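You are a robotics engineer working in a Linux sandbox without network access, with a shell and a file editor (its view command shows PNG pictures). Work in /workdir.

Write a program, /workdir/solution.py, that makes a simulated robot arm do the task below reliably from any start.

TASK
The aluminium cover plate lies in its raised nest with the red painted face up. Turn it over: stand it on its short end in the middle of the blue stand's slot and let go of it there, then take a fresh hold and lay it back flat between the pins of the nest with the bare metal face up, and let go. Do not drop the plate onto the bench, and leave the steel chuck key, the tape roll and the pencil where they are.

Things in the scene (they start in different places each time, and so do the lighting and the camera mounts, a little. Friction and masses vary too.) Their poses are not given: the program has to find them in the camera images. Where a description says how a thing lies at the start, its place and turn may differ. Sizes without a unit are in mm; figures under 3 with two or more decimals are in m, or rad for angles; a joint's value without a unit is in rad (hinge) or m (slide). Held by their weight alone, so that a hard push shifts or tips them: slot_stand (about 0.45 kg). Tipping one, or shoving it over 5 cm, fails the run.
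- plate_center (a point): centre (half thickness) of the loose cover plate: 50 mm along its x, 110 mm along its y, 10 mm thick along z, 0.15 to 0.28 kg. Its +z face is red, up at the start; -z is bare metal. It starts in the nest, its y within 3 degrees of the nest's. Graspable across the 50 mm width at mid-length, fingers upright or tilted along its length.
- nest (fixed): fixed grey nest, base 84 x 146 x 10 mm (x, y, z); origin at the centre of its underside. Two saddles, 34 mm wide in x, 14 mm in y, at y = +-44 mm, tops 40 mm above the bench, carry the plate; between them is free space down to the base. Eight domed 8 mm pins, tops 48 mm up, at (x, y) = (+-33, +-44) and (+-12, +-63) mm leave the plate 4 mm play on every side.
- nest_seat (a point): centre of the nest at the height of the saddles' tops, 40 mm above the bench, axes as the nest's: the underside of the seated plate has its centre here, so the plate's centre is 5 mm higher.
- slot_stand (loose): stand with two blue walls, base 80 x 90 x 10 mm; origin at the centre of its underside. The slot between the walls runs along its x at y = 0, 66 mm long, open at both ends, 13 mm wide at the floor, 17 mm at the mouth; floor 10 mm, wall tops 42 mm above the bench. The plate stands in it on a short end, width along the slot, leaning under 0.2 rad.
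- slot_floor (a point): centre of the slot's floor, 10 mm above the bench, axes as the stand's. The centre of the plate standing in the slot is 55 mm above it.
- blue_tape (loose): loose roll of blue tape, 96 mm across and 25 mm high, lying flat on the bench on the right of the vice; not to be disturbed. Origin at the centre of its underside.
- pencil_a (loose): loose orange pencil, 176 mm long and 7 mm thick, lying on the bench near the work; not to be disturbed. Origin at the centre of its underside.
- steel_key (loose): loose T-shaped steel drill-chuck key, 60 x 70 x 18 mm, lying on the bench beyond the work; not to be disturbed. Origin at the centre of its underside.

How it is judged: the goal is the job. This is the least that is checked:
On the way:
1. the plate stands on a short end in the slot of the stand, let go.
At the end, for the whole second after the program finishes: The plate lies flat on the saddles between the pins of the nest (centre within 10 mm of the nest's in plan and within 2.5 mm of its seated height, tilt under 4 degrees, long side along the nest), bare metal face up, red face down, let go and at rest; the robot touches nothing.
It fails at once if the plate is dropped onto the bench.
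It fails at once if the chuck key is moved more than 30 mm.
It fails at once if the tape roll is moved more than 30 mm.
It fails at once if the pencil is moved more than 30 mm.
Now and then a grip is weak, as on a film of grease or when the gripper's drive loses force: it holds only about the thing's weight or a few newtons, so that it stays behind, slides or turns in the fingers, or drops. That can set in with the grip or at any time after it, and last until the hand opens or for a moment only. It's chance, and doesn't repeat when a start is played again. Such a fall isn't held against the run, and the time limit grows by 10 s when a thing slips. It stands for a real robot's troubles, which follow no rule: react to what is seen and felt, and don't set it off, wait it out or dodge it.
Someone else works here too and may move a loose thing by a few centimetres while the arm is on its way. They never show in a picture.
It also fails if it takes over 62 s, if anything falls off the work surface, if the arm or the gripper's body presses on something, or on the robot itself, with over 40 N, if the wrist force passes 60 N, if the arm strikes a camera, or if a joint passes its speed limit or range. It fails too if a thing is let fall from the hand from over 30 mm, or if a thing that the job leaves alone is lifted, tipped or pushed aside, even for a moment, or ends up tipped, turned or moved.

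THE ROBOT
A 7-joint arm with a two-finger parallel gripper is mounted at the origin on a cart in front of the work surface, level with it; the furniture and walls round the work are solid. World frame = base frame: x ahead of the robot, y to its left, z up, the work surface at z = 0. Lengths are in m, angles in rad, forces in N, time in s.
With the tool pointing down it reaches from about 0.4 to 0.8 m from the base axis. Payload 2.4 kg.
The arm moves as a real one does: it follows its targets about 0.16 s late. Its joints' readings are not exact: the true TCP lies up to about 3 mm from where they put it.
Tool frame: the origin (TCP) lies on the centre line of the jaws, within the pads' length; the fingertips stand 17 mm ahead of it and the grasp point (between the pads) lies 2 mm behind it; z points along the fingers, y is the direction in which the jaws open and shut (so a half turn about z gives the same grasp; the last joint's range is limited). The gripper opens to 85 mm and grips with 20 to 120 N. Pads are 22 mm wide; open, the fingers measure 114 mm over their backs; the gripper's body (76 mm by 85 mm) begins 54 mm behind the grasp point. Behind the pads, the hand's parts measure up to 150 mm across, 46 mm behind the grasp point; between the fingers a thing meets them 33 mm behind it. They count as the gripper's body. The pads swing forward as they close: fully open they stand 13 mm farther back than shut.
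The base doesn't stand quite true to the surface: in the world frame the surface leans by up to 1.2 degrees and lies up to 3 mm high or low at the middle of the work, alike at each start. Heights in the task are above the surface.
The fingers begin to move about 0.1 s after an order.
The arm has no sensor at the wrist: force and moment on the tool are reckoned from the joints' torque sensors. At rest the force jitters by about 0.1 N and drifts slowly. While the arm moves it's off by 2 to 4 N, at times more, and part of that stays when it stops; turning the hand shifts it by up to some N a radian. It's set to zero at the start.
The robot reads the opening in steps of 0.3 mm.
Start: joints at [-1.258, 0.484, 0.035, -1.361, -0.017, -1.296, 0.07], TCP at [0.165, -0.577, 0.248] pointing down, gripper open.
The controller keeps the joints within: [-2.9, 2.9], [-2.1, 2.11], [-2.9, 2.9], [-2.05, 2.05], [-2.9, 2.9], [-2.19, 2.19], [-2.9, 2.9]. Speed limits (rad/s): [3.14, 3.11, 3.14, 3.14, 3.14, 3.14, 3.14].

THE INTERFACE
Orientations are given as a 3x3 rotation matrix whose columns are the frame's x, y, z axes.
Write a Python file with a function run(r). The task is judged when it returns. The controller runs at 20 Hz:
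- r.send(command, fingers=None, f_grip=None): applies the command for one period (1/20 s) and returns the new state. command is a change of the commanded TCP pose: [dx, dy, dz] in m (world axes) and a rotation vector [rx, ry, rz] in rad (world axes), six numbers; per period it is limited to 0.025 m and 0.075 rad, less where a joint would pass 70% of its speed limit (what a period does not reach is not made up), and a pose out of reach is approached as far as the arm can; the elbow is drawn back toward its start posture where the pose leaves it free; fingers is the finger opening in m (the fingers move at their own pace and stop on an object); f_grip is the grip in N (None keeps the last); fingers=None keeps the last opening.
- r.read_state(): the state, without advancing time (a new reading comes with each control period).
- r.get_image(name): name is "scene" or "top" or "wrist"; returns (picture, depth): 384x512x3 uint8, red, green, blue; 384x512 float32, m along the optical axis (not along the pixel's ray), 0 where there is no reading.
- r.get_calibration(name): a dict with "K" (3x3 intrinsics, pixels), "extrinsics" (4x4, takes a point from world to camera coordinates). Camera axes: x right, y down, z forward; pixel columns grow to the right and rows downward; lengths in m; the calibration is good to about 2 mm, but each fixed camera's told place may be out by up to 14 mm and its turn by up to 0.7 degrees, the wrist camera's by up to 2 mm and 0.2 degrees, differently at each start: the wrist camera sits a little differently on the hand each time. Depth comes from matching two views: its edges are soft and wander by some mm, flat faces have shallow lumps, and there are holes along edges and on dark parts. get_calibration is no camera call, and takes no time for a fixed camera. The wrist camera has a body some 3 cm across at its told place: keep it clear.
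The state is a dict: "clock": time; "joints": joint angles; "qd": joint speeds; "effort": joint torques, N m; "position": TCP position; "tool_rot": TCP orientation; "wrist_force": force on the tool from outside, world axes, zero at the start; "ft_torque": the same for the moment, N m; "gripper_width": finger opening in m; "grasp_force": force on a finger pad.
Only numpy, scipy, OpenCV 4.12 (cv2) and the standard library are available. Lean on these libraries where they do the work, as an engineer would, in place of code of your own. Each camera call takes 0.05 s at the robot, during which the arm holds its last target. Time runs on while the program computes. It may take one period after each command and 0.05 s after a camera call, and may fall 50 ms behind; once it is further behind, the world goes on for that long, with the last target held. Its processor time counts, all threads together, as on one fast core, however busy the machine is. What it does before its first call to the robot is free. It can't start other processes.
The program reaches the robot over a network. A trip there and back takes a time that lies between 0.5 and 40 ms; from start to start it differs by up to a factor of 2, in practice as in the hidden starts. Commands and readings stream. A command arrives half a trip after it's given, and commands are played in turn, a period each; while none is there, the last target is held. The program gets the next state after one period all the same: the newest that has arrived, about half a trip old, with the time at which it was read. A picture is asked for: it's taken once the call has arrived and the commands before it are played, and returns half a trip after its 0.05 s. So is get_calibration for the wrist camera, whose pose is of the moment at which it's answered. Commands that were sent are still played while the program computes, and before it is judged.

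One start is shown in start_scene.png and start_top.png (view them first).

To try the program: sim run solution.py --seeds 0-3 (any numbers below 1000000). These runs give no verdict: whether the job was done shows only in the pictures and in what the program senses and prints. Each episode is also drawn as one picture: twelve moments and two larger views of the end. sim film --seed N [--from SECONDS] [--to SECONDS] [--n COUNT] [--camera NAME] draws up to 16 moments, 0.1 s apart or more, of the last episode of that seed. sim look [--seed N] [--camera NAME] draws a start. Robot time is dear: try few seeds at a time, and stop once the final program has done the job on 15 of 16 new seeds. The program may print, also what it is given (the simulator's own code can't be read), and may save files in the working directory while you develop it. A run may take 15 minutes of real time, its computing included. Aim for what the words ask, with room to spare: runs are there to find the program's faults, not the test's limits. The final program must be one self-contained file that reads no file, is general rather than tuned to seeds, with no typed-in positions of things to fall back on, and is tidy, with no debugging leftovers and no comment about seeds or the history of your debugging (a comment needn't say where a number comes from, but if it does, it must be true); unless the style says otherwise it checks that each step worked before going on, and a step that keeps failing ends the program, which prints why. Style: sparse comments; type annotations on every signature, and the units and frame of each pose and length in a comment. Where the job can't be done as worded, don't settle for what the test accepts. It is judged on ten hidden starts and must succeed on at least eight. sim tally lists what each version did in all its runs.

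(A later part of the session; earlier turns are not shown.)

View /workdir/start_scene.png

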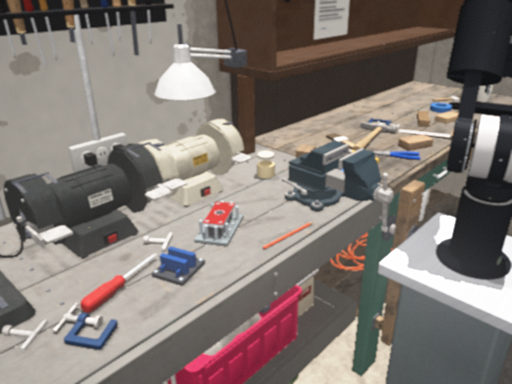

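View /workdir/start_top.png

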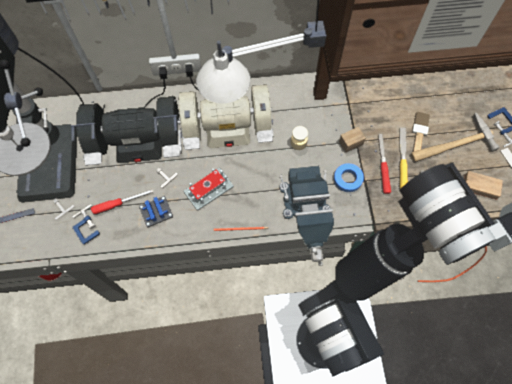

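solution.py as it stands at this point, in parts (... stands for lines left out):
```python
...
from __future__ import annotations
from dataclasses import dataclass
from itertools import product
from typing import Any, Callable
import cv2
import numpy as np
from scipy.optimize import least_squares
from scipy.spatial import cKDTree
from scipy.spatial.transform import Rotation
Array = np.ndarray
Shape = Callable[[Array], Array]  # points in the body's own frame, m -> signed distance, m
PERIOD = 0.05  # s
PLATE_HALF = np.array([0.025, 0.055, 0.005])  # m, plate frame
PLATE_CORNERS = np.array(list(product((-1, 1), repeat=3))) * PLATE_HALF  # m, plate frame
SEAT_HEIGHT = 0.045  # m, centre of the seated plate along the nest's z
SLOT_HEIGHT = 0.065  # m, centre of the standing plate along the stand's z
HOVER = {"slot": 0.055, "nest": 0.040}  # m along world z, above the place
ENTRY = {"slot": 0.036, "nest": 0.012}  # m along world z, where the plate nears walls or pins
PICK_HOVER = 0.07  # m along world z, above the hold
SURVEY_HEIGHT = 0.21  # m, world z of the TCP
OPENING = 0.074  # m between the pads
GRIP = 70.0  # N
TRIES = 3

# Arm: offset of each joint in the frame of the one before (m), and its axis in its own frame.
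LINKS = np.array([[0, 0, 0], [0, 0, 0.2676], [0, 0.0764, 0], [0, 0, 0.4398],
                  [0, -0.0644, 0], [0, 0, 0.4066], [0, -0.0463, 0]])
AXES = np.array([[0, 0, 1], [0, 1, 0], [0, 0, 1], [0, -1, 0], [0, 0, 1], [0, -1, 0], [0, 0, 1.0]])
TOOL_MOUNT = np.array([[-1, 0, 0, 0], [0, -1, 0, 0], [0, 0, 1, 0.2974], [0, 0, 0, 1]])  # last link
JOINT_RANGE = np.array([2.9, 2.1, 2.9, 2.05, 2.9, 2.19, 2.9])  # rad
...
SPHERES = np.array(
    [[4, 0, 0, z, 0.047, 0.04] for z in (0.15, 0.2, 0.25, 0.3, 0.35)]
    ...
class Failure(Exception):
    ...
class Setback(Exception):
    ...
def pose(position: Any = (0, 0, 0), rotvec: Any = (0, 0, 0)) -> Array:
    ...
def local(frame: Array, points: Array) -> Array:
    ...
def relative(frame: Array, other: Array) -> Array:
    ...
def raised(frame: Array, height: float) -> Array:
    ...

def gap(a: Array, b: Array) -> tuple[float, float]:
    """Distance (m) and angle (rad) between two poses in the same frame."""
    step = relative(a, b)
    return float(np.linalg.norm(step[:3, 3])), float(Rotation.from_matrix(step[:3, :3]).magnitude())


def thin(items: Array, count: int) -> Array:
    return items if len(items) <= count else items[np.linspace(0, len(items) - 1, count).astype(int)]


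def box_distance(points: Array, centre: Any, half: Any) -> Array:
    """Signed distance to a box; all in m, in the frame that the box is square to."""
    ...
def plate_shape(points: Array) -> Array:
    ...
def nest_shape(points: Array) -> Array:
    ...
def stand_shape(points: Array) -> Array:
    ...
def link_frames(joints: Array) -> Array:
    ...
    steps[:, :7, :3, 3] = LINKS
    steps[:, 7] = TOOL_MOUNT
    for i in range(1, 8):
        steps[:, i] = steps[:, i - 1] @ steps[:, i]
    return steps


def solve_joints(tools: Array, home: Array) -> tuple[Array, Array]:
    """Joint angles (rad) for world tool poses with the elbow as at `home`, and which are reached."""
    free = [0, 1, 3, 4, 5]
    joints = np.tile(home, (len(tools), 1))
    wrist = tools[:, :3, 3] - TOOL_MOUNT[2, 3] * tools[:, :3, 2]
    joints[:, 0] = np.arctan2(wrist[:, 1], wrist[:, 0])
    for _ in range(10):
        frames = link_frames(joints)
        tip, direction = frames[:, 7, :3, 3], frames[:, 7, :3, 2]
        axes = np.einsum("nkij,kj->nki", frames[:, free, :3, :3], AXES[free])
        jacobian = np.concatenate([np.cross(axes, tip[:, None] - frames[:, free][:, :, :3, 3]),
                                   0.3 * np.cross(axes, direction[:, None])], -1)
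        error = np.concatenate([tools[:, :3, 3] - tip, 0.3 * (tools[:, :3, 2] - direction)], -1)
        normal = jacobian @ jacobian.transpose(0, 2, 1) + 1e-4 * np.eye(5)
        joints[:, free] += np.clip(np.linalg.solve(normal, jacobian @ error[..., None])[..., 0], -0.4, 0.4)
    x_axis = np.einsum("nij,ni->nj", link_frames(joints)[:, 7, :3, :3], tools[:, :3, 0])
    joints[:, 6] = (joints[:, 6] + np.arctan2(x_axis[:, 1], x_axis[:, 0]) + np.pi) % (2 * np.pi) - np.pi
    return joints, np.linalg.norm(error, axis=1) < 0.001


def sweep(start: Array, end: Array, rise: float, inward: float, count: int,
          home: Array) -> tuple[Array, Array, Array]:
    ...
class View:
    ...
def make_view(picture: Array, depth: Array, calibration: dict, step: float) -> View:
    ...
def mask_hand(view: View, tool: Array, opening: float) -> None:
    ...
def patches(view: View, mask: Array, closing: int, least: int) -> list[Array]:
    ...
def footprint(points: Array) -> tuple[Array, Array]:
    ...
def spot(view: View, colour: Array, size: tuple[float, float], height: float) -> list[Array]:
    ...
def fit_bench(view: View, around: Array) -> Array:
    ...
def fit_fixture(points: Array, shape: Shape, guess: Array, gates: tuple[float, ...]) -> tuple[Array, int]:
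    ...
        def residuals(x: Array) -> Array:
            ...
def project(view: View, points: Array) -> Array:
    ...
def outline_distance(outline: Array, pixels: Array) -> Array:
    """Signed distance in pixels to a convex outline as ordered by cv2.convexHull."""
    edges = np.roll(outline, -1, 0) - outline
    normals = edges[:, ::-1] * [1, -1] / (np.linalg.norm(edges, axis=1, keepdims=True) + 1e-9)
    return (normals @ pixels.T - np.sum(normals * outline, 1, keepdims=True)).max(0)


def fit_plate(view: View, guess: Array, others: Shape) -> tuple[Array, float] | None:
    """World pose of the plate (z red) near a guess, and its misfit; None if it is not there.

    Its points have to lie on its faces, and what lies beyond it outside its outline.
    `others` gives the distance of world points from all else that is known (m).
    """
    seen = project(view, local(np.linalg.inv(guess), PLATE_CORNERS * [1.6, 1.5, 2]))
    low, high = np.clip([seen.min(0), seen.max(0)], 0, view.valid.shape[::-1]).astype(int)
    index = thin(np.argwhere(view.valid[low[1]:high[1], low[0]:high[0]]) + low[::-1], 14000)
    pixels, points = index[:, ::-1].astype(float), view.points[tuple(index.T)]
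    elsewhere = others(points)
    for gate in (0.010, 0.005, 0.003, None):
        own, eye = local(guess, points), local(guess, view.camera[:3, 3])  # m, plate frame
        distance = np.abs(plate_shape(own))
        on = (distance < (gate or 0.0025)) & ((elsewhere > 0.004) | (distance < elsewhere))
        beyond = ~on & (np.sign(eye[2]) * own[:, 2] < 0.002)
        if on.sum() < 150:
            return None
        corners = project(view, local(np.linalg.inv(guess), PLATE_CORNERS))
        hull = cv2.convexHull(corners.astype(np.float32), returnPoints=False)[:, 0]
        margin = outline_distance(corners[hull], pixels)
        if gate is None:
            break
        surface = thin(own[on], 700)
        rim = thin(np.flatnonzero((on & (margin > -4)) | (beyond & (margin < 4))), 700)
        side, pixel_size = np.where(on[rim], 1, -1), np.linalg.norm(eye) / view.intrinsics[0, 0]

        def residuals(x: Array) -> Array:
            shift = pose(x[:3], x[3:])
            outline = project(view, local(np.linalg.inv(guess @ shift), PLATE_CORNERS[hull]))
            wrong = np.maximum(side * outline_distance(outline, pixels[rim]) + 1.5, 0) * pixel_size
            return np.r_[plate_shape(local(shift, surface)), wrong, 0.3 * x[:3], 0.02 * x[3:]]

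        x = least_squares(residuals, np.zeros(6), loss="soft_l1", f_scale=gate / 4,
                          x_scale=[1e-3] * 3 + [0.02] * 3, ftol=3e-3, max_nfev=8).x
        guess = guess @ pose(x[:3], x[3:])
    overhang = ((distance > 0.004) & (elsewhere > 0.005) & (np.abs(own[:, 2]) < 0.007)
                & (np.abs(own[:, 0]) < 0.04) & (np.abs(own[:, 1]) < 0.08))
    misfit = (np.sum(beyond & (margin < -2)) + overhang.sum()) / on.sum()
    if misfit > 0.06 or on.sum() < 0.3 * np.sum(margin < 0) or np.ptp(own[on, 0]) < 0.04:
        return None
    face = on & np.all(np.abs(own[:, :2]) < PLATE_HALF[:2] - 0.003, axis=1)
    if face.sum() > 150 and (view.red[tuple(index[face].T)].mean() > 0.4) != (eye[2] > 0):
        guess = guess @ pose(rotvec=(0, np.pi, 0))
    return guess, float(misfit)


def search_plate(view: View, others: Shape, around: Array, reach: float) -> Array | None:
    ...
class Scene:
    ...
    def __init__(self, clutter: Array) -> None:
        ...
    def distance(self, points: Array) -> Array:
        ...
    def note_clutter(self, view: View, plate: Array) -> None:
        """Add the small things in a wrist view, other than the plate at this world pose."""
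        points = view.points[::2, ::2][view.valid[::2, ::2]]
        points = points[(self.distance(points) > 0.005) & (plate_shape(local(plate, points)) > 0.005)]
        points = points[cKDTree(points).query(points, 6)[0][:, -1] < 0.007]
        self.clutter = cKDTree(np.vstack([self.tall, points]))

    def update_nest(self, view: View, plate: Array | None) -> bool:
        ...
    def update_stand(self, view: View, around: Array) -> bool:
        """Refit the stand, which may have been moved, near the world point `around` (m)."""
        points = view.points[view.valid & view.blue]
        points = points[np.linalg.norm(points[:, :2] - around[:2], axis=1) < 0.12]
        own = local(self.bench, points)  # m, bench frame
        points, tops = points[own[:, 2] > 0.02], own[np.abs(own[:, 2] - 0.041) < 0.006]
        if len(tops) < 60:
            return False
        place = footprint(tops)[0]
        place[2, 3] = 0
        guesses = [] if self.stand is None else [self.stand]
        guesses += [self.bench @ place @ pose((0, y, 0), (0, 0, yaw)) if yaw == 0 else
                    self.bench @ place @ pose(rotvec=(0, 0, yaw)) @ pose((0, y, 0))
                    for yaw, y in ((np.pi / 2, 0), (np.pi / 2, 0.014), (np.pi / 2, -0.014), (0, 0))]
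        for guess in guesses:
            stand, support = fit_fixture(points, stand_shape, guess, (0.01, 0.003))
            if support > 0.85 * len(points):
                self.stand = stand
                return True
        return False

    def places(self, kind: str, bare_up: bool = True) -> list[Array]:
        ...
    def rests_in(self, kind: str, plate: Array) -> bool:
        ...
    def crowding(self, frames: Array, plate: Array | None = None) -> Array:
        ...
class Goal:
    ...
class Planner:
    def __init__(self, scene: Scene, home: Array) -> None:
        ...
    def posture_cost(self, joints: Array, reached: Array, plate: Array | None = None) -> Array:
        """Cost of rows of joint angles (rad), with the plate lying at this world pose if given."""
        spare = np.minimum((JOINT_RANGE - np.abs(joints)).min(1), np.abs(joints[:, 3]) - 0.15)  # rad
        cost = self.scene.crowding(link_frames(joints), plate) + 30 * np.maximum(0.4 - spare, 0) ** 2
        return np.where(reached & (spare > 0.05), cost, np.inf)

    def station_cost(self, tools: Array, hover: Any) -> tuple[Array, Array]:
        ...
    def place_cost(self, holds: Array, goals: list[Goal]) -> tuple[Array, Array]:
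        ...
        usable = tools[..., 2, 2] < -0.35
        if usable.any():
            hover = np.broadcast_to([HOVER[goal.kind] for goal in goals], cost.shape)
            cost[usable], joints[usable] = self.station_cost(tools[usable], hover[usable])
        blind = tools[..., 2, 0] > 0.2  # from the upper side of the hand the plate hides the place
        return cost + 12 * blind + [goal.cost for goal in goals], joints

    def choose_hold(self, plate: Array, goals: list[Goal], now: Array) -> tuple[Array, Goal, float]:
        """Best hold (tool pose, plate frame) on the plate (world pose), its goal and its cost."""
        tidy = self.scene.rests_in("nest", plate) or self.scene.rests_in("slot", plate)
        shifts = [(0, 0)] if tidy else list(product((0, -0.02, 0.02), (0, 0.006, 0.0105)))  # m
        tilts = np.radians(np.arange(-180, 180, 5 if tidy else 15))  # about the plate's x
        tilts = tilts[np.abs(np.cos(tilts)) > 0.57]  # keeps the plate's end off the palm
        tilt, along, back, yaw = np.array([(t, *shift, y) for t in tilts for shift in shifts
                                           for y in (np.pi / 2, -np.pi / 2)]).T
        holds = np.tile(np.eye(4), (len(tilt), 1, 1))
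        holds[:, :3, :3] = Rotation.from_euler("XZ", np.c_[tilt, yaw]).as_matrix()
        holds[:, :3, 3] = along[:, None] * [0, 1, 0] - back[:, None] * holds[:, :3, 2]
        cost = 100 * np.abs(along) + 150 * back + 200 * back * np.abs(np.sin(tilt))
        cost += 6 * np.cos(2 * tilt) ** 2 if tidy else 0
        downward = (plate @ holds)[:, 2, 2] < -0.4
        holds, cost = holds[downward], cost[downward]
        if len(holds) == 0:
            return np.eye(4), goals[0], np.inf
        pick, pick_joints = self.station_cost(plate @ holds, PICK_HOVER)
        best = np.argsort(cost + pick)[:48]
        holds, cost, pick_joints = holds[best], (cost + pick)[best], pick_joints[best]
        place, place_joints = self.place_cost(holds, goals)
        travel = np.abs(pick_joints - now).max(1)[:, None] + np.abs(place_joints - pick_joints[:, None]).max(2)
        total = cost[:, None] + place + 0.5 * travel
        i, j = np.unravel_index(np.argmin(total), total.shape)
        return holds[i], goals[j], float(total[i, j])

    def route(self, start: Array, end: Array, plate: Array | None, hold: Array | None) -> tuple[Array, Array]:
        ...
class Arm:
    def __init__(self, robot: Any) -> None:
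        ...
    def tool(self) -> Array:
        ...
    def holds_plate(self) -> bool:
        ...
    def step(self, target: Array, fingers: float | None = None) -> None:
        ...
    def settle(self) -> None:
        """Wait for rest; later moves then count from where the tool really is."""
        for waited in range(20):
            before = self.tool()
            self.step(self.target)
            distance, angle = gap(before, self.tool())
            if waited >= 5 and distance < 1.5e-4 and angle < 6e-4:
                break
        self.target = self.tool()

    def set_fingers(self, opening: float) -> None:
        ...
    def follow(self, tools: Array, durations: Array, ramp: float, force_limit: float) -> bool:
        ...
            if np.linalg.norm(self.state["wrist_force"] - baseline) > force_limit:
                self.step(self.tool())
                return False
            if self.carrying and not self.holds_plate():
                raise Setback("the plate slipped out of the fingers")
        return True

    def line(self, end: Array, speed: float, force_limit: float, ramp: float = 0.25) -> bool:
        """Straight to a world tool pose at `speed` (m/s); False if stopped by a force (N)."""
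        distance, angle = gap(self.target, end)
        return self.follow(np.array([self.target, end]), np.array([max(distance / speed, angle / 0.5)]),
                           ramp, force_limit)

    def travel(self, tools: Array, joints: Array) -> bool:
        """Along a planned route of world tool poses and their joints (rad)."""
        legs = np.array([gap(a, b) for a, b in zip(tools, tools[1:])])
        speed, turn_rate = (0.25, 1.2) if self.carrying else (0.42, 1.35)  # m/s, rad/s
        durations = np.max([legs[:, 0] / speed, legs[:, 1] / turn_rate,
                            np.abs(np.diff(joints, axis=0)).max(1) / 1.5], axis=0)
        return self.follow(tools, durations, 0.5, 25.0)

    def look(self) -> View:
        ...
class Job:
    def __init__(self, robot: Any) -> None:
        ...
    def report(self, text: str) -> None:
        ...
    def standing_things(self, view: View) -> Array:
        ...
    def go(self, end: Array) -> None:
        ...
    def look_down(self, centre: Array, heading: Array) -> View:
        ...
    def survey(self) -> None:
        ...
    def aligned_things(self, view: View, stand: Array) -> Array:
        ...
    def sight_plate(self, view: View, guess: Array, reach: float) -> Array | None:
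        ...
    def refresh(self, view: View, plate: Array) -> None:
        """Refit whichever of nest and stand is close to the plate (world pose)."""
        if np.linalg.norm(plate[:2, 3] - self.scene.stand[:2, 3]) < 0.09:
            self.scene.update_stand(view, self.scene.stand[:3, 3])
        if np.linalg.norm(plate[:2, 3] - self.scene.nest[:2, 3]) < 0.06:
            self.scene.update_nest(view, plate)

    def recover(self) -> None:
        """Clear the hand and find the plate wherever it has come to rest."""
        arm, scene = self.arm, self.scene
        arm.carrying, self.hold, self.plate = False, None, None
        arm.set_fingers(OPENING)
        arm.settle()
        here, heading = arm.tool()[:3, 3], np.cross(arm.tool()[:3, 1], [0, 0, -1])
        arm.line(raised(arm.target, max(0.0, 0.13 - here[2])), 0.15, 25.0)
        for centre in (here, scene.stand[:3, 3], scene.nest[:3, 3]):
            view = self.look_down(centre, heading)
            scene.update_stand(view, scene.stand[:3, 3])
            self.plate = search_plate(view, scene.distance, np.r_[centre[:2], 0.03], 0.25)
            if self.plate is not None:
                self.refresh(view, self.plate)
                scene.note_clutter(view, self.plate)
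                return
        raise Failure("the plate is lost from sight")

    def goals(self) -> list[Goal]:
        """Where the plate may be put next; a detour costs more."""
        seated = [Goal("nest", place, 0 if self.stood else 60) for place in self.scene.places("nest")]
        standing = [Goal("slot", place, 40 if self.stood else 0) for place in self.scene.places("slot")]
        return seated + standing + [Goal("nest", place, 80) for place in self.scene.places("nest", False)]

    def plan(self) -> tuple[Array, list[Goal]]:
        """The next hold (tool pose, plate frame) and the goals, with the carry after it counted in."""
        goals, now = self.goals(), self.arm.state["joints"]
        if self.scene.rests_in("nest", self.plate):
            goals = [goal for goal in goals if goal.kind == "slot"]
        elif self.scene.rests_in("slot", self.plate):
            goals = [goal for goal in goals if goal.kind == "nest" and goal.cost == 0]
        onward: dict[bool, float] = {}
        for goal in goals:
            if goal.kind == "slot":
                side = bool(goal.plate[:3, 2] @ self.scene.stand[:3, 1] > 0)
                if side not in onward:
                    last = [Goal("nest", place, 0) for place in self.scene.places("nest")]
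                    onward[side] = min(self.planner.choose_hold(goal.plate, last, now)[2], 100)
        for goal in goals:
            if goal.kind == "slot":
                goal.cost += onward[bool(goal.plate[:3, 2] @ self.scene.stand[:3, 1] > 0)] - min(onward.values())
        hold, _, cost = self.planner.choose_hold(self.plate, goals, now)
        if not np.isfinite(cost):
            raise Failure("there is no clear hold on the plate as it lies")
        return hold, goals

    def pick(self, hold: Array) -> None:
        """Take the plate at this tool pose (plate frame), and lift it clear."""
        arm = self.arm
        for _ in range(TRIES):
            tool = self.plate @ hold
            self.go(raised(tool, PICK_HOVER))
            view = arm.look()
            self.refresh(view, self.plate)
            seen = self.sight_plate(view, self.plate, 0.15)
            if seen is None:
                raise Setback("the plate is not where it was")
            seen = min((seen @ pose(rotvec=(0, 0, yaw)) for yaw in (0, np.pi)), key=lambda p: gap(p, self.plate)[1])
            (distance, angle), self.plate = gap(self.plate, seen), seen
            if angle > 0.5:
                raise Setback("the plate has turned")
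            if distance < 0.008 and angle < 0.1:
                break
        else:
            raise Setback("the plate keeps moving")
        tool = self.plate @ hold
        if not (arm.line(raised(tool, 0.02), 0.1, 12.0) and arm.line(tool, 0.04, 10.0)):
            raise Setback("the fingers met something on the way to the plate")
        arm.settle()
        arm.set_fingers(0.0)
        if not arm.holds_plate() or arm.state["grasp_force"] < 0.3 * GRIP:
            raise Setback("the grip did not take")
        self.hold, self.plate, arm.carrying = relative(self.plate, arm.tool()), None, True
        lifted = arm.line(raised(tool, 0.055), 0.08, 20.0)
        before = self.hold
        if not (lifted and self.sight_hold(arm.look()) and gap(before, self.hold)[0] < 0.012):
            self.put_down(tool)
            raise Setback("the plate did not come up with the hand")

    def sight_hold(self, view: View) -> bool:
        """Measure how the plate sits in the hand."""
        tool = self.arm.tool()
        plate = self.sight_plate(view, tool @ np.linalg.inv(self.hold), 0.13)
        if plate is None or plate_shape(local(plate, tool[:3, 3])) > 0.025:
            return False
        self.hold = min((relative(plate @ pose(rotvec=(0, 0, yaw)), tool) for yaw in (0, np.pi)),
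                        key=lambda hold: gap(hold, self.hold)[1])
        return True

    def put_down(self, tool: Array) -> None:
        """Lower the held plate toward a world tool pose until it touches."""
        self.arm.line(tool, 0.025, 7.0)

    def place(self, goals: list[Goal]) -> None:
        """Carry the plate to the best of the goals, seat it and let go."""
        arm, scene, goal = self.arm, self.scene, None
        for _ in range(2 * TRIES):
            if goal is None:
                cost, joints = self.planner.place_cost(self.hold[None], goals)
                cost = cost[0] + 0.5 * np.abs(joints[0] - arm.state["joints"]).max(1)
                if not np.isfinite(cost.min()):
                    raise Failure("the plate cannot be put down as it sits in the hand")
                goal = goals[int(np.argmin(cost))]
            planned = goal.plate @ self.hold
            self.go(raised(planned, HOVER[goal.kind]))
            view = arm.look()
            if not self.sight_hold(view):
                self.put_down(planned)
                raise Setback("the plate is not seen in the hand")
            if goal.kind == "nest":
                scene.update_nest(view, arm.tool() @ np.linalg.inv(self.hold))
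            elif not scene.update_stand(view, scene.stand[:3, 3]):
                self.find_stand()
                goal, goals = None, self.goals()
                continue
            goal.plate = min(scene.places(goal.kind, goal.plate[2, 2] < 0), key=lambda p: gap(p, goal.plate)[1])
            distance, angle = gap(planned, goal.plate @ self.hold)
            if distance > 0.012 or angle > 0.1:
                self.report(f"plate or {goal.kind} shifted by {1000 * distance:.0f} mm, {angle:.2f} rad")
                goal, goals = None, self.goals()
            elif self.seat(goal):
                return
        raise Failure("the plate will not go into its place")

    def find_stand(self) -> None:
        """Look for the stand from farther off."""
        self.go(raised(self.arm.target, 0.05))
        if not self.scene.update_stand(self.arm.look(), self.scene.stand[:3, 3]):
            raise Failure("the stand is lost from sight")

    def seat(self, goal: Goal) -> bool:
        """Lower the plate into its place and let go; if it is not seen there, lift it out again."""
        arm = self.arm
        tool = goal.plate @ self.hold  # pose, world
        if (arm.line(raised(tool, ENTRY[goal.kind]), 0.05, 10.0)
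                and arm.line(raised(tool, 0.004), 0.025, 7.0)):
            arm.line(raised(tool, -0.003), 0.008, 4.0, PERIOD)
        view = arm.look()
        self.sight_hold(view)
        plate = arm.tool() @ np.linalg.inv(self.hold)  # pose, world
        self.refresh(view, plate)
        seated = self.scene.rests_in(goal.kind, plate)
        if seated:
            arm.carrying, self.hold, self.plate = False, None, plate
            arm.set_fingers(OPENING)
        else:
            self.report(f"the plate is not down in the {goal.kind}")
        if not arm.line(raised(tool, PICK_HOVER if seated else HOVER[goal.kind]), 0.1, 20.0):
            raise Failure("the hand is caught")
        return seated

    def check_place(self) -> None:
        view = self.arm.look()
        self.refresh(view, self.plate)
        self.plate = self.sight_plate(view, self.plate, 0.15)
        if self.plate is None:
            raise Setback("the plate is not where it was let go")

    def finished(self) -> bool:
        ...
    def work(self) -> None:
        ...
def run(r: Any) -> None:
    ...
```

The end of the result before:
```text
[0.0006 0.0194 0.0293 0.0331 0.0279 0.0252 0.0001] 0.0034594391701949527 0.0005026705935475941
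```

```bash
cd /workdir; cat > dev/replay.py <<'E'
"""Replays recorded pictures through the program; the arm is teleported to each recorded look."""
import sys,pickle; sys.path.insert(0,'/workdir')
import numpy as np, solution as S
np.set_printoptions(precision=2,suppress=True,linewidth=170)
def fmt(T): return 'None' if T is None else str(np.round(T[:3,3]*1000,1))+str(np.round(S.Rotation.from_matrix(T[:3,:3]).as_euler('xyz',degrees=True),1))
def view(d):
    v=S.make_view(*d['im'],d['cal'],0.014);T=S.pose(d['s']['position']);T[:3,:3]=d['s']['tool_rot'];S.mask_hand(v,T,d['s']['gripper_width']);return v,T
def start(f):
    log,shots=pickle.load(open(f,'rb'))
    class R:
        i=-1
        def read_state(s): return log[0][0]
        def get_image(s,n): s.i+=1;return shots[s.i]['im']
        def get_calibration(s,n): return shots[s.i]['cal']
    r=R();j=S.Job(r);it=iter(shots[2:])
    j.look_down=lambda *a: view(next(it))[0]
    j.survey();return j,log,shots
E
cat > dev/t4.py <<'E'
from replay import *
j,log,shots=start('data/r_219004744.pkl');sc=j.scene
print(fmt(sc.nest),fmt(sc.stand),len(shots))
v,T=view(shots[-1]);p=S.search_plate(v,sc.distance,T[:3,3],.13);print(fmt(T),fmt(p),shots[-1]['s']['joints'])
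hold=S.relative(p,T);j.stood=True;goals=[g for g in j.goals() if g.cost==0]
c,q=j.planner.place_cost(hold[None],goals);print(c,q);g=goals[c.argmin()]
for b in((0,0),(.07,0),(0,.04),(0,.09),(.07,.09)):
    tools,q,ok=S.sweep(T,S.raised(g.plate@hold,.04),*b,21,j.planner.home)
    F=S.link_frames(q)[:,S.SPHERES[:,0].astype(int)];cc=np.einsum("nkij,kj->nki",F[...,:3,:3],S.SPHERES[:,1:4])+F[...,:3,3]
    d,i=sc.clutter.query(cc);r=d-S.SPHERES[:,4];print(b,ok.all(),(r.min(1)*1000).round(),r.argmin(1),sc.clutter.data[i.ravel()[r.argmin()]])
print('hold fits')
for f in ('219016274','219004744','219015140'):
    j,log,shots=start('data/r_%s.pkl'%f);sc=j.scene;p=j.plate
    for d in shots[5:8]+shots[10:13]:
        v,T=view(d);p=S.search_plate(v,sc.distance,T[:3,3],.13);print(f,round(d['s']['clock'],1),fmt(None if p is None else S.relative(T,p)), None if p is None else S.relative(T,p)[:3,0]*57.3)
E
PYTHONPATH=dev python3 dev/t4.py
```

```text
Traceback (most recent call last):
  File "/workdir/dev/t4.py", line 1, in <module>
    from replay import *
  File "/workdir/dev/replay.py", line 3, in <module>
    import numpy as np, solution as S
  File "/workdir/solution.py", line 13, in <module>
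    import cv2
ModuleNotFoundError: No module named 'cv2'
```

```bash
cd /workdir; python3 dev/t4.py
```

```text
[445.9 404.2   6. ][ 0.8 -0.1 13.3] [542.7 253.2   3.3][  -0.9    0.1 -173.4] 11
[542.5 251.7 127.1][-179.2  -45.6   96.5] [542.4 252.7 127.4][  89.    -0.2 -173. ] [-0.11  0.63  0.3  -1.63  0.74 -1.04 -1.98]
[[0.08 0.15]] [[[ 1.01  1.    0.04 -1.15 -0.53 -1.62 -0.61]
  [ 0.37  0.66  0.04 -1.7   1.04 -0.94  1.03]]]
(0, 0) True [58. 61. 65. 71. 71. 71. 70. 71. 51. 35. 26. 21. 19.  2. -8. -5.  6. 20. 32. 44. 54.] [19 19 19 36 36 36 38 14 14 14 14 14 11 11 11 11 11 11 11 12 12] [0.49 0.43 0.25]
(0.07, 0) True [58. 66. 77. 79. 80. 84. 92. 95. 81. 65. 52. 41. 29. 14.  1. -6. -5.  6. 19. 35. 54.] [19 19 19 11 11 11 26 26 14 14 14 14 13 13 13 12 12 12 12 12 12] [0.49 0.43 0.25]
(0, 0.04) True [ 58.  67.  77.  86.  96. 100. 103.  86.  63.  41.  22.   7.   5.   9. -10. -19. -12.   3.  21.  39.  54.] [19 19 19  7 36 38 38 14 14 14 14 14 14 11 11 11 11 11 11 12 12] [0.41 0.41 0.25]
(0, 0.09) True [ 58.  76.  91. 105. 123. 134. 115.  95.  77.  61.  49.  40.  36.  26.   5. -14. -24. -11.  10.  33.  54.] [19 19  7  7 19 14 14 14 14 14 14 14 14 11 11 11 11 11 11 11 12] [0.41 0.41 0.24]
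(0.07, 0.09) True [ 58.  81. 102. 120. 128. 135. 132. 117. 101.  85.  69.  53.  37.  23.  16.  -5. -28. -32.  -5.  24.  54.] [19 19 19 11 19 19 14 14 14 14 14 14 14 14 14 12 12 12 12 12 12] [0.41 0.41 0.24]
hold fits
219016274 10.4 [-0.6 -0.1 -0. ][135.   -0.4  89.5] [ 0.52 57.3   0.42]
219016274 13.1 [-0.3 -1.3 -0. ][135.    0.2  90.3] [-0.28 57.3  -0.16]
219016274 16.2 [17.7 -1.  18. ][135.   -0.7  89.4] [ 0.57 57.29  0.72]
219016274 23.7 [ 0.5 -0.4  0. ][-45.2   0.  -90.3] [ -0.26 -57.3   -0.04]
219016274 26.6 [ 0.7 -0.9  0.1][-45.3   0.4 -89.9] [  0.06 -57.3   -0.42]
219016274 29.0 [ 0.4 -0.6  0.3][-46.5   0.2 -90.2] [ -0.24 -57.3   -0.2 ]
219004744 10.7 [-1.3 -1.1 -1.4][125.1   1.9  91. ] [-1.01 57.26 -1.88]
219004744 13.4 [-1.   0.5 -1.2][125.1  -0.5  89.6] [ 0.41 57.3   0.45]
219004744 16.5 [15.1  0.1 21.5][125.3  -2.   88.4] [ 1.64 57.24  1.99]
219004744 23.7 [0.9 0.  0.5][-45.4  -0.3 -90.2] [ -0.2  -57.3    0.25]
219015140 11.0 [ 0.2 -1.  -0.1][-125.    -0.6  -89.3] [  0.71 -57.29   0.58]
219015140 13.8 [ 0.6 -0.5  0.1][-124.9    0.2  -89.8] [  0.19 -57.3   -0.16]
219015140 16.8 [-13.8  -2.3 -20.1][-125.2   -1.8  -88.4] [  1.63 -57.25   1.79]
219015140 24.2 [ 1.2 -0.1  0.4][45.5  0.1 90.1] [-0.14 57.3  -0.15]
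219015140 26.9 [ 1.3 -0.5  0.3][45.5 -0.  90.3] [-0.34 57.3   0.02]
219015140 29.3 [1.1 0.1 0.5][46.7 -0.  90.3] [-0.29 57.3   0.02]
```

```bash
cd /workdir; python3 - <<'E'
s=open('solution.py').read()
def rep(a,b):
    global s
    assert s.count(a)==1,a
    s=s.replace(a,b)
def between(a,b,new):
    global s
    i=s.index(a);j=s.index(b,i);s=s[:i]+new+s[j:]
between("def solve_joints","    x_axis = np.einsum",'''def solve_joints(tools: Array, home: Array) -> tuple[Array, Array]:
    """Joint angles (rad) for world tool poses, the elbow drawn toward `home`; and which are reached."""
    pull = 1e-5 * np.array([0, 1, 1, 1, 1, 1])
    joints = np.tile(home, (len(tools), 1))
    wrist = tools[:, :3, 3] - TOOL_MOUNT[2, 3] * tools[:, :3, 2]  # m, world
    joints[:, 0] = np.arctan2(wrist[:, 1], wrist[:, 0])
    for damping in np.geomspace(1e-2, 1e-5, 10):
        frames = link_frames(joints)
        tip, direction = frames[:, 7, :3, 3], frames[:, 7, :3, 2]
        axes = np.einsum("nkij,kj->nki", frames[:, :6, :3, :3], AXES[:6])
        jacobian = np.concatenate([np.cross(axes, tip[:, None] - frames[:, :6, :3, 3]),
                                   0.3 * np.cross(axes, direction[:, None])], -1)
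        error = np.concatenate([tools[:, :3, 3] - tip, 0.3 * (tools[:, :3, 2] - direction)], -1)
        normal = jacobian @ jacobian.transpose(0, 2, 1) + np.diag(pull + damping)
        gradient = jacobian @ error[..., None] + (pull * (home - joints)[:, :6])[..., None]
        joints[:, :6] += np.clip(np.linalg.solve(normal, gradient)[..., 0], -0.4, 0.4)
''')
rep("np.linalg.norm(error, axis=1) < 0.001","np.linalg.norm(error, axis=1) < 0.003")
rep('''        spare = np.minimum((JOINT_RANGE - np.abs(joints)).min(1), np.abs(joints[:, 3]) - 0.15)  # rad
''','''        bend = joints[:, 3] * np.sign(self.home[3])
        spare = np.minimum((JOINT_RANGE - np.abs(joints)).min(1), bend - 0.15)  # rad
''')
rep('''        """Add the small things in a wrist view, other than the plate at this world pose."""
        points = view.points[::2, ::2][view.valid[::2, ::2]]
''','''        """Add the low things in a wrist view, other than the stand and the plate (world pose)."""
        stand = cv2.dilate(view.blue.astype(np.uint8), np.ones((5, 5), np.uint8)) > 0
        points = view.points[::2, ::2][(view.valid & ~stand & (view.points[..., 2] < 0.13))[::2, ::2]]
''')
rep('''        guesses += [self.bench @ place @ pose((0, y, 0), (0, 0, yaw)) if yaw == 0 else
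                    self.bench @ place @ pose(rotvec=(0, 0, yaw)) @ pose((0, y, 0))
''','''        guesses += [self.bench @ place @ pose(rotvec=(0, 0, yaw)) @ pose((0, y, 0))
''')
rep('''def thin(items''','''def nearest_twin(plate: Array, wanted: Array) -> Array:
    """The plate's pose or its half turn about z, whichever is nearer `wanted` (same frame)."""
    return min(plate, plate @ pose(rotvec=(0, 0, np.pi)), key=lambda twin: gap(twin, wanted)[1])


def thin(items''')
rep("if waited >= 5 and distance","if waited >= 4 and distance")
rep("ramp: float = 0.25","ramp: float = 0.2")
rep("(0.25, 1.2) if self.carrying else (0.42, 1.35)","(0.25, 1.3) if self.carrying else (0.42, 1.4)")
rep("max(1) / 1.5]","max(1) / 1.6]")
rep("durations, 0.5, 25.0)","durations, 0.4, 25.0)")
between("    def recover","    def goals",'''    def recover(self) -> None:
        """Clear the hand and find the plate wherever it has come to rest."""
        arm, scene = self.arm, self.scene
        arm.carrying, self.hold, self.plate = False, None, None
        arm.set_fingers(OPENING)
        here, heading = arm.tool()[:3, 3], np.cross(arm.tool()[:3, 1], [0, 0, -1])  # m, world
        if not arm.line(raised(arm.target, max(0.0, CLEAR_HEIGHT - here[2])), 0.12, 25.0):
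            raise Failure("the hand is caught")
        for centre in (None, here, scene.stand[:3, 3], scene.nest[:3, 3]):
            view = arm.look() if centre is None else self.look_down(centre, heading)
            scene.update_stand(view, scene.stand[:3, 3])
            plate = search_plate(view, scene.distance, np.r_[arm.tool()[:2, 3], 0.03], 0.28)
            if plate is None:
                continue
            self.refresh(view, plate)
            if centre is not None or scene.rests_in("nest", plate) or scene.rests_in("slot", plate):
                self.plate = plate
                scene.note_clutter(view, plate)
                return
        raise Failure("the plate is lost from sight")

''')
rep("OPENING = 0.074","CLEAR_HEIGHT = 0.145  # m, world z of the TCP with the fingers above a standing plate\nOPENING = 0.074")
between("        onward: dict","        hold, _, cost",'''        # Which way the red face looks in the slot decides how hard the last carry is.
        last = [Goal("nest", place, 0) for place in self.scene.places("nest")]
        standing = [goal for goal in goals if goal.kind == "slot"]
        for first in standing[:2]:
            onward = min(self.planner.choose_hold(first.plate, last, now)[2], 30)
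            for goal in standing:
                goal.cost += onward * (goal.plate[:3, 2] @ first.plate[:3, 2] > 0)
''')
rep("hold, _, cost = self","hold, cost = self")
rep("-> tuple[Array, Goal, float]","-> tuple[Array, float]")
rep("(world pose), its goal and its cost.","(world pose) for any of the goals, and its cost.")
rep("return np.eye(4), goals[0], np.inf","return np.eye(4), np.inf")
rep('''        i, j = np.unravel_index(np.argmin(total), total.shape)
        return holds[i], goals[j], float(total[i, j])
''','''        return holds[np.argmin(total.min(1))], float(total.min())
''')
rep("last, now)[2], 30)","last, now)[1], 30)")
rep('''            seen = min((seen @ pose(rotvec=(0, 0, yaw)) for yaw in (0, np.pi)), key=lambda p: gap(p, self.plate)[1])
''','''            seen = nearest_twin(seen, self.plate)
''')
rep("arm.line(raised(tool, 0.02), 0.1, 12.0) and arm.line(tool, 0.04, 10.0)","arm.line(raised(tool, 0.015), 0.1, 12.0) and arm.line(tool, 0.04, 10.0)")
rep("raised(tool, 0.055), 0.08, 20.0","raised(tool, 0.055), 0.1, 20.0")
between("        plate = self.sight_plate(view, tool @","    def put_down",'''        expected = tool @ np.linalg.inv(self.hold)  # pose, world
        plate = self.sight_plate(view, expected, 0.13)
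        if plate is None or plate_shape(local(plate, tool[:3, 3])) > 0.025:
            return False
        self.hold = relative(min(plate, plate @ pose(rotvec=(0, 0, np.pi)),
                                 key=lambda twin: -twin[:3, 0] @ expected[:3, 0]), tool)
        # The pads keep the plate's width along the tool's y.
        jaws = self.hold[:3, 1]
        square = Rotation.align_vectors([[np.sign(jaws[0]), 0, 0]], [jaws])[0]
        self.hold[:3, :3] = square.as_matrix() @ self.hold[:3, :3]
        return True

''')
between("    def place(self","    def find_stand",'''    def choose_goal(self, goals: list[Goal]) -> Goal:
        """The best goal for the plate as it sits in the hand; any other if none of these will do."""
        for options in (goals, self.goals()):
            cost, joints = self.planner.place_cost(self.hold[None], options)
            cost = cost[0] + 0.5 * np.abs(joints[0] - self.arm.state["joints"]).max(1)
            if np.isfinite(cost.min()):
                return options[int(np.argmin(cost))]
        raise Failure("the plate cannot be put down as it sits in the hand")

    def place(self, goals: list[Goal]) -> None:
        """Carry the plate to the best of the goals, seat it and let go."""
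        arm, scene, slips = self.arm, self.scene, 0
        for _ in range(2 * TRIES):
            goal, before = self.choose_goal(goals), self.hold
            planned = goal.plate @ before  # tool pose, world
            self.go(raised(planned, HOVER[goal.kind]))
            view = arm.look()
            if not self.sight_hold(view):
                self.put_down(planned)
                raise Setback("the plate is not seen in the hand")
            if goal.kind == "nest":
                scene.update_nest(view, arm.tool() @ np.linalg.inv(self.hold))
            elif not scene.update_stand(view, scene.stand[:3, 3]):
                self.find_stand()
            place = min(scene.places(goal.kind, goal.plate[2, 2] < 0), key=lambda p: gap(p, goal.plate)[1])
            distance, angle = gap(raised(place @ self.hold, HOVER[goal.kind]), arm.tool())
            if distance > 0.012 or angle > 0.1:
                self.report(f"plate or {goal.kind} out of line by {1000 * distance:.0f} mm, {angle:.2f} rad")
            elif self.seat(goal.kind, place):
                return
            slips += gap(before, self.hold)[1] > 0.1
            goals = self.goals()
            if slips > 1:  # it keeps turning in the fingers: set it down the way it hangs
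                hanging = (arm.tool() @ np.linalg.inv(self.hold))[2, :3]  # world up, plate frame
                goals = [Goal(g.kind, g.plate, -40 * g.plate[2, :3] @ hanging) for g in goals]
        raise Failure("the plate will not go into its place")

''')
between("    def seat(self","    def check_place",'''    def seat(self, kind: str, place: Array) -> bool:
        """Lower the plate to a world pose and let go; if it is not seen there, lift it out again."""
        arm = self.arm
        tool = place @ self.hold  # pose, world
        if arm.line(raised(tool, ENTRY[kind]), 0.06, 10.0) and arm.line(raised(tool, 0.003), 0.028, 7.0):
            arm.line(raised(tool, -0.003), 0.008, 4.5, PERIOD)
        view = arm.look()
        self.sight_hold(view)
        plate = arm.tool() @ np.linalg.inv(self.hold)  # pose, world
        self.refresh(view, plate)
        seated = self.scene.rests_in(kind, plate)
        if seated:
            arm.carrying, self.hold, self.plate = False, None, plate
            arm.set_fingers(OPENING)
        else:
            self.report(f"the plate is not down in the {kind}")
        if not arm.line(raised(tool, PICK_HOVER if seated else HOVER[kind]), 0.12, 20.0):
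            raise Failure("the hand is caught")
        return seated

''')
open('solution.py','w').write(s)
E
cat > dev/t5.py <<'E'
from replay import *
import glob
for f in sorted(glob.glob('data/r_*'))[:4]:
    log,shots=pickle.load(open(f,'rb'))
    for d in shots[2:]:
        v,T=view(d);q,ok=S.solve_joints(T[None],log[0][0]['joints']);print(round(d['s']['clock']),q[0]-d['s']['joints'],ok,end='\n')
    d=shots[6];v=S.make_view(*d['im'],d['cal'],1);T=view(d)[1];p=S.local(T,v.points[v.valid]);
    p=p[(abs(p[:,0]-.009)<.004)&(abs(abs(p[:,1])-.028)<.003)&(p[:,2]<.025)];print('tip',np.sort(p[:,2])[-12:]*1000)
E
python3 dev/t5.py | tail -40;  OMP_NUM_THREADS=1 python3 dev/t2.py 24
```

```text
26 [-0.   -0.    0.01 -0.   -0.01 -0.    0.  ] [ True]
28 [-0.01 -0.    0.01 -0.   -0.01 -0.    0.  ] [ True]
30 [-0.01 -0.    0.02 -0.   -0.01 -0.    0.01] [ True]
tip [ 9.74 10.02 10.13 10.24 10.67 11.04 11.84 12.26 13.51 14.07 17.38 22.38]
4 [ 0.11  0.03 -0.18  0.05  0.11 -0.   -0.07] [ True]
6 [ 0.06  0.01 -0.07  0.02  0.03 -0.   -0.03] [ True]
8 [ 0.04  0.02 -0.06  0.01  0.04  0.01 -0.03] [ True]
11 [-0. -0.  0. -0. -0. -0.  0.] [ True]
14 [ 0.04  0.   -0.06  0.01  0.03 -0.02 -0.02] [ True]
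17 [ 0.01  0.   -0.02  0.    0.01 -0.01 -0.01] [ True]
19 [ 0.02  0.   -0.03  0.01  0.02 -0.01 -0.01] [ True]
22 [ 0.01  0.   -0.02  0.    0.01  0.   -0.01] [ True]
25 [-0.   -0.    0.01 -0.   -0.01 -0.    0.  ] [ True]
28 [ 0.16  0.06 -0.24  0.06  0.15  0.06 -0.11] [ True]
31 [ 0.05  0.02 -0.08  0.02  0.06  0.02 -0.04] [ True]
33 [ 0.02  0.01 -0.02  0.01  0.01  0.01 -0.01] [ True]
tip [17.06 17.5  17.94 18.   18.91 19.31 19.84 20.12 20.57 21.67 22.92 24.17]
4 [ 0.35  0.05 -0.49  0.11  0.22  0.01 -0.18] [ True]
5 [ 0.23  0.04 -0.34  0.08  0.17  0.   -0.13] [ True]
7 [ 0.11 -0.   -0.15  0.03  0.08 -0.07 -0.05] [ True]
11 [ 0.02  0.   -0.03  0.01  0.02 -0.02 -0.01] [ True]
13 [-0.05 -0.02  0.08 -0.02 -0.06 -0.01  0.04] [ True]
17 [-0.02 -0.01  0.04 -0.01 -0.03 -0.01  0.02] [ True]
18 [-0.02 -0.01  0.04 -0.01 -0.02 -0.01  0.02] [ True]
20 [-0.02 -0.    0.02 -0.   -0.01  0.01  0.01] [ True]
24 [ 0.  0. -0.  0.  0. -0. -0.] [ True]
tip [15.31 17.32 17.8  18.51 18.67 19.26 19.45 19.47 21.72 22.07 22.52 23.81]
4 [ 0.13  0.03 -0.19  0.04  0.09 -0.   -0.07] [ True]
6 [ 0.06  0.02 -0.08  0.02  0.03 -0.   -0.03] [ True]
8 [ 0.04  0.02 -0.07  0.02  0.04  0.02 -0.03] [ True]
11 [ 0.  0. -0.  0.  0.  0. -0.] [ True]
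14 [ 0.03  0.   -0.04  0.01  0.02 -0.01 -0.02] [ True]
17 [ 0.01  0.   -0.01  0.    0.01 -0.   -0.  ] [ True]
18 [ 0.01  0.   -0.02  0.    0.01 -0.01 -0.01] [ True]
21 [-0.   -0.    0.01 -0.   -0.   -0.    0.  ] [ True]
24 [-0.01 -0.    0.02 -0.   -0.01 -0.    0.01] [ True]
27 [-0. -0.  0. -0. -0.  0.  0.] [ True]
29 [-0.01 -0.    0.02 -0.   -0.01  0.01  0.01] [ True]
31 [ 0.01  0.   -0.01  0.    0.   -0.   -0.  ] [ True]
tip [12.43 13.13 13.6  15.06 15.25 17.24 18.96 21.27 22.18 22.53 22.79 24.64]
init 0.15807843208312988 36011
[0.5  0.22 0.02] [0.39 0.5  0.47]  | +45U>-42L c=0.1,0.0 j7 2.5 1.3 j4 -1.37  87@11 ~101@13 t0.19 ~148@14 | +42U>+45L c=0.0,0.1 j7 2.4 -0.7 j4 -1.01  87@11 ~ 78@14 t0.05
[0.5 0.5 0. ] [0.5  0.28 0.28]  | -40U>+49L c=0.0,0.0 j7 -1.5 -0.8 j4 -1.37  71@12 ~ 88@13 t0.18 ~ 84@7 | -44U>-45L c=0.0,0.1 j7 -2.0 1.5 j4 -1.61  50@7 ~ 59@14 t0.05
[0.53 0.19 0.38] [0.41 0.5  0.28]  | +43U>-44L c=0.1,0.0 j7 2.3 1.3 j4 -1.59  99@13 ~104@13 t0.19 ~154@5 | +44U>+43L c=0.1,0.1 j7 2.4 -0.8 j4 -0.77  99@13 ~ 80@14 t0.05
[0.4  0.48 0.34] [0.46 0.24 0.01]  | -38U>+50L c=0.1,0.0 j7 -1.8 -0.6 j4 -1.40 123@12 ~135@13 t0.20 ~ 82@11 | -45U>+43L c=2.4,0.1 j7 -2.1 -0.7 j4 -0.97  46@9 ~ 74@11 t0.05
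[0.5  0.24 0.52] [0.51 0.48 0.34]  | +41U>-43L c=0.1,0.0 j7 2.3 1.4 j4 -1.40  43@13 ~ 60@5 t0.19 ~ 62@5 | +43U>+41L c=0.0,0.1 j7 2.2 -0.8 j4 -0.64  92@5 ~ 92@14 t0.05
[0.48 0.46 0.16] [0.51 0.24 0.07]  | -45U>+45L c=0.1,0.0 j7 -1.8 -0.7 j4 -1.34  82@13 ~ 94@13 t0.19 ~104@11 | -45U>+45L c=0.5,0.1 j7 -2.0 -0.7 j4 -0.70  73@11 ~ 96@11 t0.05
[0.48 0.3  0.49] [0.43 0.46 0.17]  | +41U>-45L c=0.1,0.3 j7 2.3 1.3 j4 -1.52 120@13 ~131@13 t0.17 ~126@5 | +50U>+37L c=0.6,0.0 j7 2.5 -0.9 j4 -0.74 119@13 ~126@13 t0.05
[0.5  0.42 0.32] [0.5  0.23 0.2 ]  | -43U>+44L c=0.1,0.0 j7 -1.9 -0.8 j4 -1.47  55@13 ~ 59@5 t0.19 ~102@11 | -44U>+43L c=0.2,0.1 j7 -2.1 -0.8 j4 -0.97  69@11 ~ 93@11 t0.05
[0.43 0.29 0.41] [0.42 0.5  0.03]  | +43U>-45L c=0.1,0.6 j7 2.4 1.4 j4 -1.60 152@13 ~164@13 t0.18 ~102@5 | +40U>+48L c=1.0,1.0 j7 2.6 -0.7 j4 -0.61 102@5 ~105@5 t0.05
[0.49 0.42 0.03] [0.46 0.21 0.23]  | -40U>+49L c=0.2,0.0 j7 -1.7 -0.7 j4 -1.60  85@13 ~101@13 t0.19 ~ 71@12 | -44U>+45L c=0.8,0.1 j7 -2.2 -0.6 j4 -0.76  38@11 ~ 63@11 t0.05
[0.47 0.21 0.05] [0.46 0.43 0.35]  | +45U>-43L c=0.1,0.0 j7 2.5 1.2 j4 -1.49  91@13 ~ 92@5 t0.20 ~ 95@5 | +43U>+45L c=0.0,0.1 j7 2.3 -0.6 j4 -1.05 120@11 ~ 89@14 t0.05
[0.4  0.47 0.48] [0.45 0.3  0.19]  | -42U>+44L c=0.1,0.0 j7 -1.9 -0.7 j4 -1.39 125@11 ~133@5 t0.18 ~132@7 | -44U>+42L c=1.2,0.1 j7 -2.1 -0.8 j4 -1.11  96@8 ~123@7 t0.05
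[0.48 0.3  0.26] [0.44 0.47 0.52]  | +44U>-41L c=0.1,0.0 j7 2.4 1.3 j4 -1.37  85@14 ~ 93@5 t0.18 ~ 94@5 | +41U>-44L c=0.0,0.3 j7 2.3 1.0 j4 -1.05  63@7 ~ 72@7 t0.05
[0.45 0.46 0.41] [0.54 0.25 0.39]  | -43U>+43L c=0.1,0.0 j7 -1.9 -0.9 j4 -1.44  73@13 ~ 94@5 t0.18 ~ 53@7 | -43U>+43L c=2.6,0.1 j7 -2.0 -0.8 j4 -1.00  20@7 ~ 41@7 t0.05
[0.49 0.52 0.5 ] [0.54 0.31 0.01]  | -46U>+40L c=1.0,0.0 j7 -1.8 -0.7 j4 -1.05  31@11 ~ 50@11 t0.16 ~ 66@13 | -45U>+41L c=0.1,0.1 j7 -1.9 -0.9 j4 -0.66  56@7 ~ 81@7 t0.05
[0.44 0.31 0.46] [0.49 0.45 0.12]  | +42U>-45L c=0.1,0.0 j7 2.4 1.4 j4 -1.57  75@13 ~ 97@13 t0.17 ~ 82@5 | +45U>+42L c=0.5,0.1 j7 2.4 -0.7 j4 -0.63  82@5 ~ 89@5 t0.05
[0.45 0.45 0.48] [0.52 0.3  0.14]  | -42U>+45L c=0.1,0.0 j7 -1.9 -0.8 j4 -1.16  59@13 ~ 75@5 t0.20 ~ 83@7 | -45U>+42L c=0.0,0.1 j7 -1.9 -0.8 j4 -1.10  49@7 ~ 73@7 t0.05
[0.43 0.28 0.32] [0.39 0.48 0.01]  | +44U>-45L c=0.1,1.6 j7 2.4 1.3 j4 -1.59 170@13 ~178@13 t0.20 ~126@5 | +45U>+44L c=1.2,0.1 j7 2.6 -0.7 j4 -0.71 126@5 ~130@5 t0.06
[0.4  0.5  0.03] [0.52 0.25 0.48]  | -40U>+47L c=0.9,0.0 j7 -1.6 -0.9 j4 -1.54 101@13 ~117@13 t0.19 ~ 44@7 | -52U>+35L c=3.5,0.0 j7 -2.2 -0.5 j4 -0.83  16@7 ~ 33@7 t0.05
[0.46 0.24 0.5 ] [0.46 0.42 0.13]  | +41U>-45L c=0.3,0.4 j7 2.3 1.3 j4 -1.71 109@13 ~127@13 t0.12 ~123@5 | +45U>-41L c=0.0,0.1 j7 2.5 0.9 j4 -0.90  50@7 ~ 57@7 t0.04
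[0.42 0.47 0.29] [0.54 0.22 0.06]  | -39U>+50L c=0.0,0.0 j7 -1.8 -0.7 j4 -1.28  64@12 ~ 74@14 t0.19 ~ 80@14 | -45U>+44L c=0.1,0.1 j7 -2.0 -0.7 j4 -0.94  51@12 ~ 73@13 t0.05
[0.53 0.26 0.15] [0.44 0.5  0.33]  | +45U>-43L c=0.1,0.0 j7 2.4 1.3 j4 -1.30  67@12 ~ 83@13 t0.18 ~123@14 | +43U>+45L c=0.0,0.1 j7 2.4 -0.7 j4 -0.76  67@12 ~ 72@14 t0.05
[0.46 0.5  0.08] [0.54 0.23 0.29]  | -40U>+49L c=0.0,0.0 j7 -1.5 -0.8 j4 -1.37  67@13 ~ 85@13 t0.21 ~ 63@11 | -49U>-40L c=0.1,0.0 j7 -2.1 1.5 j4 -1.52  23@11 ~ 55@7 t0.06
```

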